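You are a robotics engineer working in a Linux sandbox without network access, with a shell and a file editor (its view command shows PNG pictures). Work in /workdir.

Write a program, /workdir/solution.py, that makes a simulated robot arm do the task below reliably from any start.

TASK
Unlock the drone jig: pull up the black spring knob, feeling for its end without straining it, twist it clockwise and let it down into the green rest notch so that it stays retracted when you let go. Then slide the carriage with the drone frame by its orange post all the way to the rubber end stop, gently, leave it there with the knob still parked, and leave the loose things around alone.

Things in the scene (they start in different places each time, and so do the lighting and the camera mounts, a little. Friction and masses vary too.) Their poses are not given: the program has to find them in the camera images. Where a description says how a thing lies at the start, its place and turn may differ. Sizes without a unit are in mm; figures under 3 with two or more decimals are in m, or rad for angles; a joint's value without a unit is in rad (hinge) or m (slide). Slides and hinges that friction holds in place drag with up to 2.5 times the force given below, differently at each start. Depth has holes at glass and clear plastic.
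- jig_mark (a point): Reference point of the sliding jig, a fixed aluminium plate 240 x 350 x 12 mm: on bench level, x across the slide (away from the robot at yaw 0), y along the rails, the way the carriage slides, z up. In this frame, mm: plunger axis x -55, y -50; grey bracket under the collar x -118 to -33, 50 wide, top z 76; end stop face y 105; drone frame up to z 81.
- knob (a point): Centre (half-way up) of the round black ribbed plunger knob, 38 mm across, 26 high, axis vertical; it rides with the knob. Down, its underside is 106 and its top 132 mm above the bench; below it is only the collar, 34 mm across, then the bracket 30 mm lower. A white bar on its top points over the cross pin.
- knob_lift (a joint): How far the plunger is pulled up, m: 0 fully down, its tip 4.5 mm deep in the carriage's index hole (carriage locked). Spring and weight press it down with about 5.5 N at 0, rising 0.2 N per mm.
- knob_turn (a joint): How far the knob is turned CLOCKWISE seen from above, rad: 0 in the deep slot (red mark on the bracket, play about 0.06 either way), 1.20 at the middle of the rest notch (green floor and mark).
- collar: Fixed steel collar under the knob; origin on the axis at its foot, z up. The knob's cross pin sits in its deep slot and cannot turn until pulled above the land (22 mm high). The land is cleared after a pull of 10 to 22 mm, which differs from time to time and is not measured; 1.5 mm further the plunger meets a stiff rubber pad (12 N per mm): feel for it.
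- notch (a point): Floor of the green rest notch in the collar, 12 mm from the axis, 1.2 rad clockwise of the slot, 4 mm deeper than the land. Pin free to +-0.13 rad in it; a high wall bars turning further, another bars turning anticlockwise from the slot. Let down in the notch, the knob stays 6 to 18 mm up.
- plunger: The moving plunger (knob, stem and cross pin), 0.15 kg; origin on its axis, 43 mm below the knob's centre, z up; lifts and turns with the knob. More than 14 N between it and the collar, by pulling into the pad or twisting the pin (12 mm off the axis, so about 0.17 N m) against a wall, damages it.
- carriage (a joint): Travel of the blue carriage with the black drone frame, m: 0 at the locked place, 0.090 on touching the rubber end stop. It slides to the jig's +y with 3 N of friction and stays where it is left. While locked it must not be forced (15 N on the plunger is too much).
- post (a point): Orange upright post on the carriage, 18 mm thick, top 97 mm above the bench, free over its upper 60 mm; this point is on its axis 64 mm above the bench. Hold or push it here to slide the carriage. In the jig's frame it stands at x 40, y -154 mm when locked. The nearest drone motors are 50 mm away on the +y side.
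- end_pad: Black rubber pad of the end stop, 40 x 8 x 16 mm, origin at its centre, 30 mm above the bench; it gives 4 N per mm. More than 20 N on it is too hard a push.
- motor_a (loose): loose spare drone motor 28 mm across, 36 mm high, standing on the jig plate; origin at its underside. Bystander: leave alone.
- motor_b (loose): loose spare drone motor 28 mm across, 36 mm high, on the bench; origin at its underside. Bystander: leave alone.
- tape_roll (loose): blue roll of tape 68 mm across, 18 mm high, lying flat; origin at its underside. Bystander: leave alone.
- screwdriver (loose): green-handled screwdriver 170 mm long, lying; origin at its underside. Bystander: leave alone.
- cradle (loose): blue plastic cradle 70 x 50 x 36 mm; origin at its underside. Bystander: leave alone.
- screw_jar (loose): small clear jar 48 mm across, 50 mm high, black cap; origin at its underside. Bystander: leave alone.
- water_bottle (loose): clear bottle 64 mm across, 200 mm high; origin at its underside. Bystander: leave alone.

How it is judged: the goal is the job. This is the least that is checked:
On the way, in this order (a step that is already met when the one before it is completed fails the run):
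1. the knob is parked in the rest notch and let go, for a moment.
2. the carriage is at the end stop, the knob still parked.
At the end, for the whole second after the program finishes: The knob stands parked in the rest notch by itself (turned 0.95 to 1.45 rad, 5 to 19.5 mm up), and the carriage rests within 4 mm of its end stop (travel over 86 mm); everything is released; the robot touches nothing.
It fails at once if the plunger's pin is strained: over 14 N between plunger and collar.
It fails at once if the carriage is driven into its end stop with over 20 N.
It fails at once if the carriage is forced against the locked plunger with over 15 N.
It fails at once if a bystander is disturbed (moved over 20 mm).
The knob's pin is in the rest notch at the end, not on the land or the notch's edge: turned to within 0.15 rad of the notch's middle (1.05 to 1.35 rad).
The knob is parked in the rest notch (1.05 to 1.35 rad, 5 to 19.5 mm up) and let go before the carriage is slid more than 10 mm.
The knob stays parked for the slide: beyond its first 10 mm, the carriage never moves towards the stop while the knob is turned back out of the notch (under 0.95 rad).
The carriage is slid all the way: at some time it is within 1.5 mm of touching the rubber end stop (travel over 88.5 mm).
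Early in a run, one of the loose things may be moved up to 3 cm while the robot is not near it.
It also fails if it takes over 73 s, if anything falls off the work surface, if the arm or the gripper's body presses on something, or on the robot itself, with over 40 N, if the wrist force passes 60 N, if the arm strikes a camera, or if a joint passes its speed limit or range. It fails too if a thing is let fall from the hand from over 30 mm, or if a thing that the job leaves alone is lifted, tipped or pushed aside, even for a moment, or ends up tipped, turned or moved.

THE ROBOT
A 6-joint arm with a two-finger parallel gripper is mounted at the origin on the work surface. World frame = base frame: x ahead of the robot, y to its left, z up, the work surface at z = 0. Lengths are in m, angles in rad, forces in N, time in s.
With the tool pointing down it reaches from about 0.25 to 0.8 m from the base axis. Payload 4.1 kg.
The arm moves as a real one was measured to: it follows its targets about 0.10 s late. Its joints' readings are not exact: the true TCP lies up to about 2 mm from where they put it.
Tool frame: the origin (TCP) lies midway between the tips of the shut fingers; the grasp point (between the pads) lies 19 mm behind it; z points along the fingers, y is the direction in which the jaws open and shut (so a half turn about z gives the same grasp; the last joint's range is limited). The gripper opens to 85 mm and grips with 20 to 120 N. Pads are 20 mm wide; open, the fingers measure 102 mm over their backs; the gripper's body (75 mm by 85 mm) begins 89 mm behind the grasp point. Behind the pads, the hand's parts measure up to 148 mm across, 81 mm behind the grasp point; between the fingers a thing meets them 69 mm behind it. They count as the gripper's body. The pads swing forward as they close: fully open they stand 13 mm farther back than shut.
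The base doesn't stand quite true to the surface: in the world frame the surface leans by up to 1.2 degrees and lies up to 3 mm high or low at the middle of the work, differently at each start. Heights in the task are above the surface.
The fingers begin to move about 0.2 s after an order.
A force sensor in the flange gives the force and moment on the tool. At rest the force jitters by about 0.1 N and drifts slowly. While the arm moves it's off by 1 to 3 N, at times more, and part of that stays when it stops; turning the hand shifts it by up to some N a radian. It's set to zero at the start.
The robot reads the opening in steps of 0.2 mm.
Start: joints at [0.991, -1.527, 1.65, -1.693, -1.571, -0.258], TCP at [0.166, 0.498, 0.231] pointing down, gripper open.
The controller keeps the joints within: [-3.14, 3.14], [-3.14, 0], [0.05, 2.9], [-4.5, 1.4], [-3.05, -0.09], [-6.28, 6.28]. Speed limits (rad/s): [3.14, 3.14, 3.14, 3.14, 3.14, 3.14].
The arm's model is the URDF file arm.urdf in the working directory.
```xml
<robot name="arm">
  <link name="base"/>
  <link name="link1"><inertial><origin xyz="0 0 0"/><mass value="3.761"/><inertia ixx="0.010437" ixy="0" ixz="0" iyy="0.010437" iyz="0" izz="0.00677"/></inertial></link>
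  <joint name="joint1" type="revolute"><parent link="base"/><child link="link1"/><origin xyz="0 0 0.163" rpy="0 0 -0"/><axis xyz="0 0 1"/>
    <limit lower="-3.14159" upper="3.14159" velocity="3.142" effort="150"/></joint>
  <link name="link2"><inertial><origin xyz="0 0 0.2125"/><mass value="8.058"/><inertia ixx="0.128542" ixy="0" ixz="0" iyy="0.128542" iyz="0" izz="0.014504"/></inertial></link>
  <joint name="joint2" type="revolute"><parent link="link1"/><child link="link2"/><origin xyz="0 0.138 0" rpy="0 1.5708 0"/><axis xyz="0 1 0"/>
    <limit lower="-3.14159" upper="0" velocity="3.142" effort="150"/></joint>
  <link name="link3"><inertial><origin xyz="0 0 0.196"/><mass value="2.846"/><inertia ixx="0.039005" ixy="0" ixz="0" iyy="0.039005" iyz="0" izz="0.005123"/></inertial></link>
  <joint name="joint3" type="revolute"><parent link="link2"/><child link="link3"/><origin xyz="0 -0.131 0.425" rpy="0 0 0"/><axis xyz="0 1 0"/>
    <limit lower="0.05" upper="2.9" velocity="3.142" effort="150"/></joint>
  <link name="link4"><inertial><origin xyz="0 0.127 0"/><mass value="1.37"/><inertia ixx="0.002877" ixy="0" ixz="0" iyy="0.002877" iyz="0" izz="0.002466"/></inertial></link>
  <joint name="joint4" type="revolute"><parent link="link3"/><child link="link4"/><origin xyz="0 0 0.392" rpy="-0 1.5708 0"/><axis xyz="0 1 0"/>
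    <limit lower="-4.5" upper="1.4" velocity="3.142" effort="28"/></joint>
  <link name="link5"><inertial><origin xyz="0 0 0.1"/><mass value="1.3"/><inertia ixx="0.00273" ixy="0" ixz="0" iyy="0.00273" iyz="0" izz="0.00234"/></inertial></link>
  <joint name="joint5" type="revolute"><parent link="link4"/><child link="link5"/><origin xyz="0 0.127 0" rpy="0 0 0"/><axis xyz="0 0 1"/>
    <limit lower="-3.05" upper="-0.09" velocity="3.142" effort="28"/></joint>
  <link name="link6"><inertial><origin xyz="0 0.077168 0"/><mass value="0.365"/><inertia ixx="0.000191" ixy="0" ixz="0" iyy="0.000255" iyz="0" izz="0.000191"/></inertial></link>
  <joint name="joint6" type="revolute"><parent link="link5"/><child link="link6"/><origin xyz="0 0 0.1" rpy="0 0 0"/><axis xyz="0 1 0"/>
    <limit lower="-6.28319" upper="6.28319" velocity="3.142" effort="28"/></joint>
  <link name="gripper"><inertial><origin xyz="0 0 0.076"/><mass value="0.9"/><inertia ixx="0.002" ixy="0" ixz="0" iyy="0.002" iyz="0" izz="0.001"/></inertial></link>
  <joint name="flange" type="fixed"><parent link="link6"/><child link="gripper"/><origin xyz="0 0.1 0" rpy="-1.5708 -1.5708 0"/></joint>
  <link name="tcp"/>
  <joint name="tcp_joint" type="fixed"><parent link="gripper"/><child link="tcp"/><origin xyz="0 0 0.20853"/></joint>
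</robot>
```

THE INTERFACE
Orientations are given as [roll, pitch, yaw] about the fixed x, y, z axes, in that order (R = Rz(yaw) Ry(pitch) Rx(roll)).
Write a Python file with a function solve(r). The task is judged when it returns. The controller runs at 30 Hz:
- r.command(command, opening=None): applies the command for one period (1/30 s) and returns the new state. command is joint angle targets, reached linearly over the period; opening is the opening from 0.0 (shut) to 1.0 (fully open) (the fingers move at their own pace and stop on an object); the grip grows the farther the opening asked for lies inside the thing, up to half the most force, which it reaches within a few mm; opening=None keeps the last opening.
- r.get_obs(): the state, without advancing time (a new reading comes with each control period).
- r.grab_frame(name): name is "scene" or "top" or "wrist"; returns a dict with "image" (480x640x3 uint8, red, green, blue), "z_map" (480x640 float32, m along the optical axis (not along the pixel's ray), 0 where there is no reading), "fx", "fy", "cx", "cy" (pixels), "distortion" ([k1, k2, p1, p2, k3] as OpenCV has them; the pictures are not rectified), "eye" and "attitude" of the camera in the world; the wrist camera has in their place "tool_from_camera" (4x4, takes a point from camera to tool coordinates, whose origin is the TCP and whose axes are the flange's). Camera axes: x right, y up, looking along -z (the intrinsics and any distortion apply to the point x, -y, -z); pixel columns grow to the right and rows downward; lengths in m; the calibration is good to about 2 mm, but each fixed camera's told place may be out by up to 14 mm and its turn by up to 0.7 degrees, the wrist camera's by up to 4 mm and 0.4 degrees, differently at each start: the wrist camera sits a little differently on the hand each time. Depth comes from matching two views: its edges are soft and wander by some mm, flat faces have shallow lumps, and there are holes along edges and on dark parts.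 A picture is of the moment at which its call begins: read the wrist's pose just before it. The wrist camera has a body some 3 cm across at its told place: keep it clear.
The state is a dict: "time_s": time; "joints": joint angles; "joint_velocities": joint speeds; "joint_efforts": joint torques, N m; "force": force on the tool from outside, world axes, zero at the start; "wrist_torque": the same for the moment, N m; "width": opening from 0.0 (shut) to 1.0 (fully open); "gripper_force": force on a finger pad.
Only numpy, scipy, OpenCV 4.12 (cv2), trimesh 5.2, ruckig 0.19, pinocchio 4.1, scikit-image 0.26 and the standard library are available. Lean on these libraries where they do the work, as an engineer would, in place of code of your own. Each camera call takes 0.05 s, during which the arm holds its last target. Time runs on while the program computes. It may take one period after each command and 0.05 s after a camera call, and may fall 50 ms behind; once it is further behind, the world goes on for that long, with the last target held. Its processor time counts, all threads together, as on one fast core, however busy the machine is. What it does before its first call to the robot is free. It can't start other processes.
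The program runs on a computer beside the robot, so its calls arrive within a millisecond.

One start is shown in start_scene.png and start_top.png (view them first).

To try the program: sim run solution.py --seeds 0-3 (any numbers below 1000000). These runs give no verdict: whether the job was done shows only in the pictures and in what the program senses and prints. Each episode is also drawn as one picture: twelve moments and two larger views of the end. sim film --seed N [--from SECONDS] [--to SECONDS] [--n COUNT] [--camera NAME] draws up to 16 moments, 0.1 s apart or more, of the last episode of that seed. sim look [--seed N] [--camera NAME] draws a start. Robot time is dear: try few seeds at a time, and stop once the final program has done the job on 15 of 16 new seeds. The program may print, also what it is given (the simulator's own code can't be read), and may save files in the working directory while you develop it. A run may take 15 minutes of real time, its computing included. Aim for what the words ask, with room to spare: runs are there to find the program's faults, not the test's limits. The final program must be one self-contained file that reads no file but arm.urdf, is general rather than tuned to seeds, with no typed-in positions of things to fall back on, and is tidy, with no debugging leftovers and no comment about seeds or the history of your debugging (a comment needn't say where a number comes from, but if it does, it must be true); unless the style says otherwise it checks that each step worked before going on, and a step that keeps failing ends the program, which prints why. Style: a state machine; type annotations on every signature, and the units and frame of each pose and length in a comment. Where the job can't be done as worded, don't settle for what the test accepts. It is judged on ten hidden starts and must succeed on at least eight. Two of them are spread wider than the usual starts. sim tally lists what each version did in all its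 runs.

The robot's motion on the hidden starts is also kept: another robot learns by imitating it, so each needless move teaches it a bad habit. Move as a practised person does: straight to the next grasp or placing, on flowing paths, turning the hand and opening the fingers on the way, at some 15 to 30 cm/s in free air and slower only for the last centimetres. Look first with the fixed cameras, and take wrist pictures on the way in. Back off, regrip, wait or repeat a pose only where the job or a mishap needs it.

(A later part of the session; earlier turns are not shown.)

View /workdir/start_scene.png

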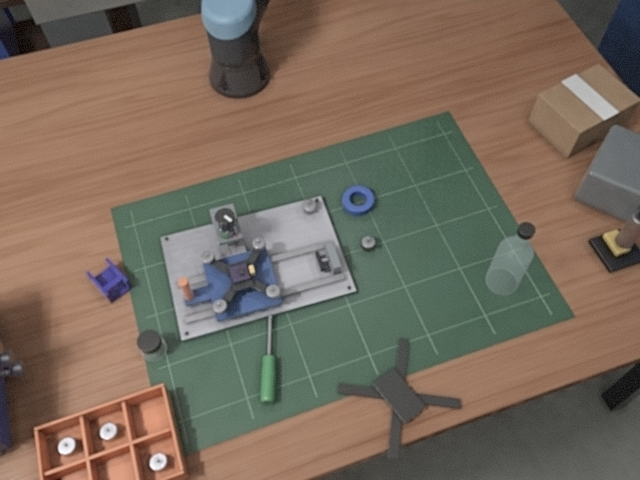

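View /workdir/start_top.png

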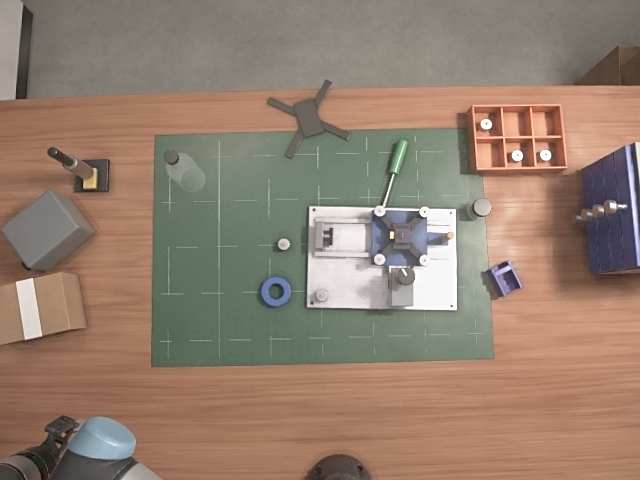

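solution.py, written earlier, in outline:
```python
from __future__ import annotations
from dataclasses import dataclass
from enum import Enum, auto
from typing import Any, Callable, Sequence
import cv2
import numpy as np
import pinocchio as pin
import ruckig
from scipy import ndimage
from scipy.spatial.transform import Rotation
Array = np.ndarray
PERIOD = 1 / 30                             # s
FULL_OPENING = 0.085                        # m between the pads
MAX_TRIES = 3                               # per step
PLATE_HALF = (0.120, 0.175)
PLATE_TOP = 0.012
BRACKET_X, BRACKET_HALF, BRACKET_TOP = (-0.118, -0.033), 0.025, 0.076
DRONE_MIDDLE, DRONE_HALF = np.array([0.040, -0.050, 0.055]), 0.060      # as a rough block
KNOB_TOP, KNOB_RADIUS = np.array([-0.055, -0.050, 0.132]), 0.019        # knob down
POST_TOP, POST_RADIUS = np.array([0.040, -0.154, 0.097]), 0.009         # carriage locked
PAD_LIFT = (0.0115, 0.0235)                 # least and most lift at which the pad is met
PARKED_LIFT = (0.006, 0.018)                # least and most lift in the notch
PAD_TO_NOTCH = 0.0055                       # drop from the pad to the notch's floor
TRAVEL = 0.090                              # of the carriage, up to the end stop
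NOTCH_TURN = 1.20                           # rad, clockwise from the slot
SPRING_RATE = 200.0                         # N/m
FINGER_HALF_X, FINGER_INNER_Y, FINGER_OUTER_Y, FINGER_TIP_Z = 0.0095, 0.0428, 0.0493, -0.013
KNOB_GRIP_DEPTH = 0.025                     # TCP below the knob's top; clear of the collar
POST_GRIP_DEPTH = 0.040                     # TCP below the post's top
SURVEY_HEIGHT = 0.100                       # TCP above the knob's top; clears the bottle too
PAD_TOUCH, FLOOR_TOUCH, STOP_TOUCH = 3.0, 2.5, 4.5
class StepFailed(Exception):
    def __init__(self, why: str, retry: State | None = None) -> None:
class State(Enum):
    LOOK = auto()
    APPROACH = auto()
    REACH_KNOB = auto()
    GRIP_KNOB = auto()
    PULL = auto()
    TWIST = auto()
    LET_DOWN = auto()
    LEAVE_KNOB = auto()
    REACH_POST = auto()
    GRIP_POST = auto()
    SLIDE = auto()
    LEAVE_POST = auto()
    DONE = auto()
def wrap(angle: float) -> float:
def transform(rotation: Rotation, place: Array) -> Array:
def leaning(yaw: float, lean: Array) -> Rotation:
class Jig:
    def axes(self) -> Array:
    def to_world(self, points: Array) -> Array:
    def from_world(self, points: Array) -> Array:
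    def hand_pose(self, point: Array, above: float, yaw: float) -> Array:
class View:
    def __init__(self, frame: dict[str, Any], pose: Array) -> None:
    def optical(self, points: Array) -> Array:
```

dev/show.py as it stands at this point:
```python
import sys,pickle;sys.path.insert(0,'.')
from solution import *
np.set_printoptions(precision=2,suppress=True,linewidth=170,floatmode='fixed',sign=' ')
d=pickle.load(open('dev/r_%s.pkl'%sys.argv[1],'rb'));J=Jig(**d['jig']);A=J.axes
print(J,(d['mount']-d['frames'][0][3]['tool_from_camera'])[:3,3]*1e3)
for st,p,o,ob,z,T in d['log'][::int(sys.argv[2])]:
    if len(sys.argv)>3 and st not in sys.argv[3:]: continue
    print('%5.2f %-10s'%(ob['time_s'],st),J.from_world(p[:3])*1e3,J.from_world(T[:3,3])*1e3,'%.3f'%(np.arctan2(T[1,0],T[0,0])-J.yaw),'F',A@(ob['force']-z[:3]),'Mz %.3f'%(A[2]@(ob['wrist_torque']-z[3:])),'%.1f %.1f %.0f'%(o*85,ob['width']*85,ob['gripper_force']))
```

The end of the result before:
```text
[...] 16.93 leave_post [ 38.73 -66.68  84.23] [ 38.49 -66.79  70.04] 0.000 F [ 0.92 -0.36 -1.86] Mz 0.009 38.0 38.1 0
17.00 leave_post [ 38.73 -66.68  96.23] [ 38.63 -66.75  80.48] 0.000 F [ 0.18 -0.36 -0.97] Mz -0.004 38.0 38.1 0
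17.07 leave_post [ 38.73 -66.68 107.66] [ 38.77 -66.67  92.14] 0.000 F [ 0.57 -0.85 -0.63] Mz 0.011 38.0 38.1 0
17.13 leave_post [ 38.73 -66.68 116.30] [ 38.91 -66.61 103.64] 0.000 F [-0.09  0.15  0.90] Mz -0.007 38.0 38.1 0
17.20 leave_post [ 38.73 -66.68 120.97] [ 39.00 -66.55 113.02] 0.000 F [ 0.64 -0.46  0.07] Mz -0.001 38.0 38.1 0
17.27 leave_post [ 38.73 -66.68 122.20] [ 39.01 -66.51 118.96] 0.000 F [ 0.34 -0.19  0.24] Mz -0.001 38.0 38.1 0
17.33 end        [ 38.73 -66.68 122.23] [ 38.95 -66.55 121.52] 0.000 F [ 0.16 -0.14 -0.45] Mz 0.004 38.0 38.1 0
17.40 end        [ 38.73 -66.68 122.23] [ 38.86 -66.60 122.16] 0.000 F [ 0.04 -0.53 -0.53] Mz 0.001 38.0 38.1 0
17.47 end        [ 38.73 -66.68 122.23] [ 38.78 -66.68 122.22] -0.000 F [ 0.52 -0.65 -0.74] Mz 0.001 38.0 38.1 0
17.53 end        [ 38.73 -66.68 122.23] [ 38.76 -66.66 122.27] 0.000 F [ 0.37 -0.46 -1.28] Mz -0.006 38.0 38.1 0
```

```bash
cd /workdir; cat > dev/pic.py <<'E'
import sys,pickle;sys.path.insert(0,'.')
from solution import *
d=pickle.load(open('dev/r_%s.pkl'%sys.argv[1],'rb'));J=Jig(**d['jig']);ims=[]
for st,n,T,f,ob in d['frames'][2:]:
    v=View(f,T@d['mount']);im=f['image'][...,::-1].copy()
    (x,y),z=PLATE_HALF,PLATE_TOP
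    rim=J.to_world(outline([(x,y,z),(-x,y,z),(-x,-y,z),(x,-y,z),(x,y,z)],30)[0])
    for u,s in zip(v.project(rim),v.sees(rim)):
        if abs(u).max()<2000: cv2.circle(im,tuple(np.round(u).astype(int)),1,(0,255,255) if s else (0,0,255),-1)
    cv2.putText(im,st,(5,20),0,.7,(255,255,0),2);ims.append(im)
ims=(ims+[ims[0]*0]*6)[:6]
cv2.imwrite('dev/a.png',np.vstack([np.hstack(ims[:3]),np.hstack(ims[3:])]))
E
python dev/pic.py 13576
```

View /workdir/dev/a.png

View /workdir/pics/film_10_0.png

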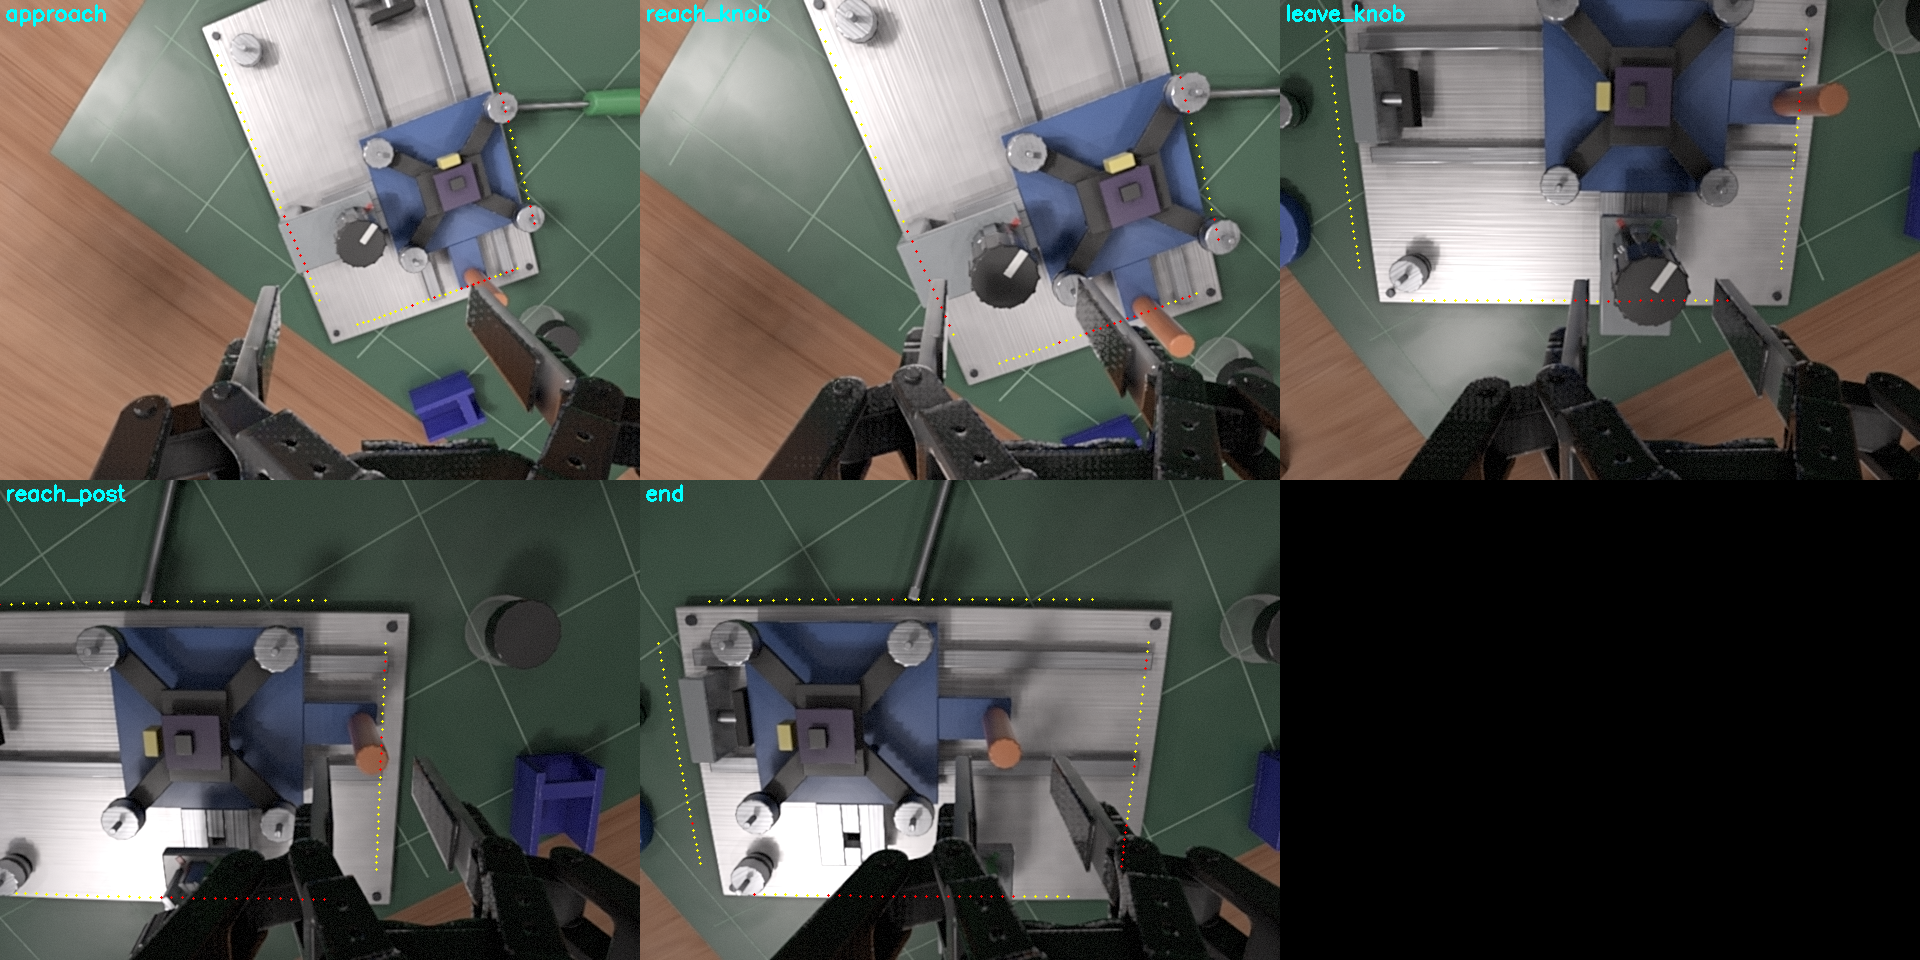

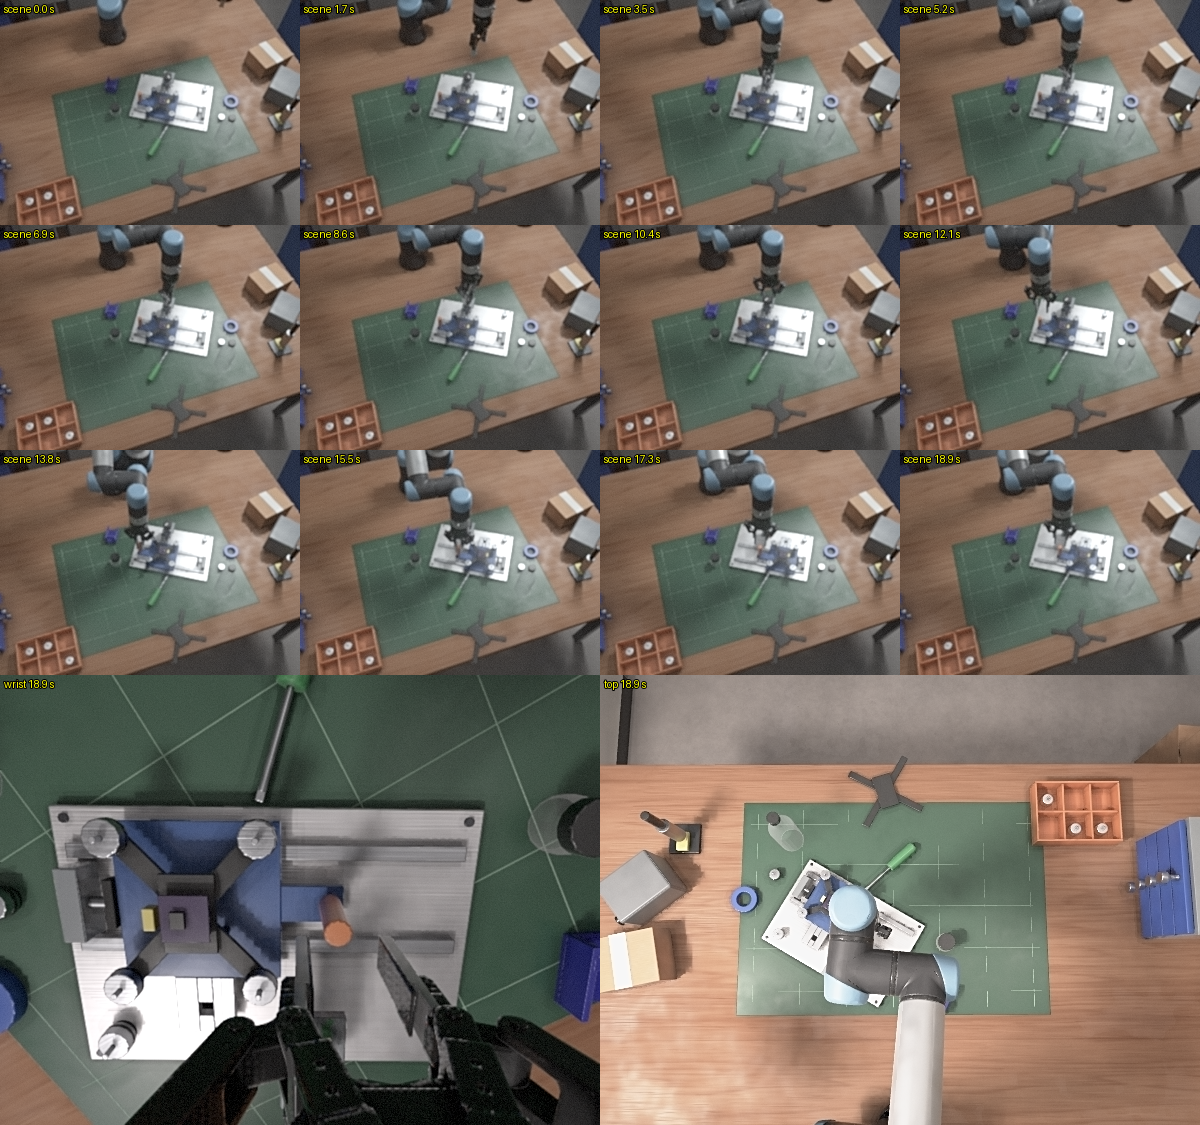

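```bash
cd /workdir; cat > dev/t3.py <<'E'
import sys,pickle,glob,time;sys.path.insert(0,'.')
from solution import *
np.set_printoptions(precision=2,suppress=True)
for fn in sorted(glob.glob('dev/w_*.pkl')):
    d=pickle.load(open(fn,'rb'));f=d['top'];m=calibrate_mount(d['shots'][0][1])
    print(fn,[(calibrate_mount(s[1])-s[1]['tool_from_camera'])[:3,3]*1e3 for s in d['shots'][:4]])
    J0=find_jig(View(f,transform(Rotation.from_euler('xyz',f['attitude']),f['eye'])))
    for T,f,o in d['shots'][1:5]:
        v=View(f,T@m);J=refine_jig(v,J0);p=find_top(v,J,J.to_world(POST_TOP),POST_RADIUS,.012)
        if p is None: print('nopost');continue
        a=J.from_world(p)-KNOB_TOP;b=POST_TOP-KNOB_TOP;J.yaw+=np.arctan2(a[1],a[0])-np.arctan2(b[1],b[0])
        (x,y),z=PLATE_HALF,PLATE_TOP
        rim,t=outline([(x,y,z),(-x,y,z),(-x,-y,z),(x,-y,z),(x,y,z)],30);rim=J.to_world(rim+[-.005,-.015,0]);t=t@J.axes;s=v.sees(rim)
        print('  ',J.knob*1e3,J.lean*1e3,'%.4f'%J.yaw,(J.from_world(p)-POST_TOP)*1e3,v.fit_edges(rim[s],t[s],(np.cross(J.axes[2],rim[s]-J.knob),*J.axes[:2]),(.05,.005,.005))*1e3,bar_heading(v,J,J.knob))
E
python dev/t3.py
```

```text
dev/w_13576.pkl [array([ 2.75, -2.5 ,  3.75]), array([ 3.  , -2.25,  4.37]), array([ 2.75, -2.25,  4.58]), array([ 2.75, -2.25,  4.58])]
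   [432.03 150.53 135.71] [15.4 -7.1] -0.5201 [-0.92  1.   -0.37] [ 8.33 -0.83  2.71] 0.7006610098184806
   [431.85 150.35 135.69] [15.47 -6.96] -0.5189 [-0.86  0.94 -0.23] [ 6.25 -0.83  3.75] 0.69948508850013
   [431.97 150.55 135.5 ] [15.25 -7.15] -0.5195 [-1.09  1.19 -0.15] [10.42 -0.83  2.92] 0.6762981055779138
   [431.35 148.63 135.59] [10.49 -8.59] -0.5140 [-1.46  1.6  -0.14] [ 4.17 -0.    4.38] 0.7706452268429356
dev/w_41771.pkl [array([2.75, 1.25, 2.5 ]), array([2.25, 1.75, 3.75]), array([2.75, 1.5 , 2.29]), array([2.5 , 1.75, 2.71])]
   [457.76 -16.79 132.57] [ 0.32 11.96] -0.7192 [ 0.21 -0.23 -0.41] [ 4.17 -0.21  2.5 ] 0.586773539671309
   [457.44 -16.87 132.9 ] [ 0.07 11.83] -0.7173 [-0.01  0.02 -0.61] [4.17 0.21 2.71] 0.5858028756422535
   [457.82 -17.06 132.81] [ 0.5  11.96] -0.7157 [-0.32  0.35 -0.53] [ 6.25 -0.21  2.29] 0.5848375480644461
   [457.36 -17.89 132.86] [-0.66 10.46] -0.7146 [-0.23  0.25 -0.32] [0.   0.   3.75] 0.6385351534923109
dev/w_75456.pkl [array([ 4.  , -2.  ,  1.46]), array([ 3.75, -2.  ,  2.08]), array([ 3.75, -2.  ,  2.08]), array([ 3.75, -2.  ,  2.08])]
   [440.98   4.17 129.42] [10.41 -7.08] 0.0704 [ 0.06 -0.06 -0.29] [ 0.   -0.83  2.71] 0.6373284042143829
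   [441.08   4.28 129.54] [10.34 -7.03] 0.0679 [-0.31  0.34 -0.34] [ 4.17 -1.04  2.71] 0.6488881261019332
   [441.21   4.19 129.54] [10.64 -6.71] 0.0676 [-0.59  0.64 -0.22] [ 4.17 -1.04  2.92] 0.6885927567385134
   [441.21   4.16 129.55] [13.26 -3.98] 0.0695 [-0.43  0.47 -0.23] [ 0.   -0.83  3.54] 0.7061921467051658
```

```bash
cd /workdir; cat > dev/t4.py <<'E'
import sys,pickle,glob,time;sys.path.insert(0,'.')
from solution import *
np.set_printoptions(precision=2,suppress=True)
rows=[]
for fn in sorted(glob.glob('dev/w_*.pkl')):
    d=pickle.load(open(fn,'rb'));f=d['top'];m=calibrate_mount(d['shots'][0][1])
    J0=find_jig(View(f,transform(Rotation.from_euler('xyz',f['attitude']),f['eye'])));row=[]
    for T,f,o in d['shots'][1:5]:
        v=View(f,T@m);J=refine_jig(v,J0);A=J.axes
        L=(v.cloud(2,J.knob)[0]-J.knob)@A.T;L=L[(np.hypot(*L[:,:2].T)<.025)&(abs(L[:,2])<.003)];c=L.mean(0)
        print(J.knob*1e3,(J.knob+c@A)*1e3)
        g=np.mgrid[-200:200,-200:200].reshape(2,-1).T[:,::-1]*[1,-1]*.00015
        im=cv2.remap(f['image'],v.project(J.knob+g@A[:2]).reshape(400,400,2).astype('f4'),None,cv2.INTER_CUBIC)[...,::-1].copy()
        for cc,col in((np.zeros(3),(0,255,255)),(c,(0,0,255))):
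            u=(int(200+cc[0]/.00015),int(200-cc[1]/.00015));cv2.circle(im,u,127,col,1);cv2.circle(im,u,2,col,-1)
        row.append(im)
    rows.append(np.hstack(row))
cv2.imwrite('dev/a.png',np.vstack(rows))
E
python dev/t4.py
```

View /workdir/dev/a.png

```text
[432.03 150.53 135.71] [433.09 149.82 135.6 ]
[431.85 150.35 135.69] [432.8  150.03 135.62]
[431.97 150.55 135.5 ] [432.67 149.99 135.46]
[431.35 148.63 135.59] [431.49 148.14 135.44]
[457.76 -16.79 132.57] [458.4  -18.07 132.54]
[457.44 -16.87 132.9 ] [458.64 -18.04 132.78]
[457.82 -17.06 132.81] [458.51 -18.   132.76]
[457.36 -17.89 132.86] [456.55 -18.82 132.82]
[440.98   4.17 129.42] [442.11   4.62 129.31]
[441.08   4.28 129.54] [442.01   4.64 129.46]
[441.21   4.19 129.54] [442.18   4.74 129.5 ]
[441.21   4.16 129.55] [441.37   3.18 129.49]
```

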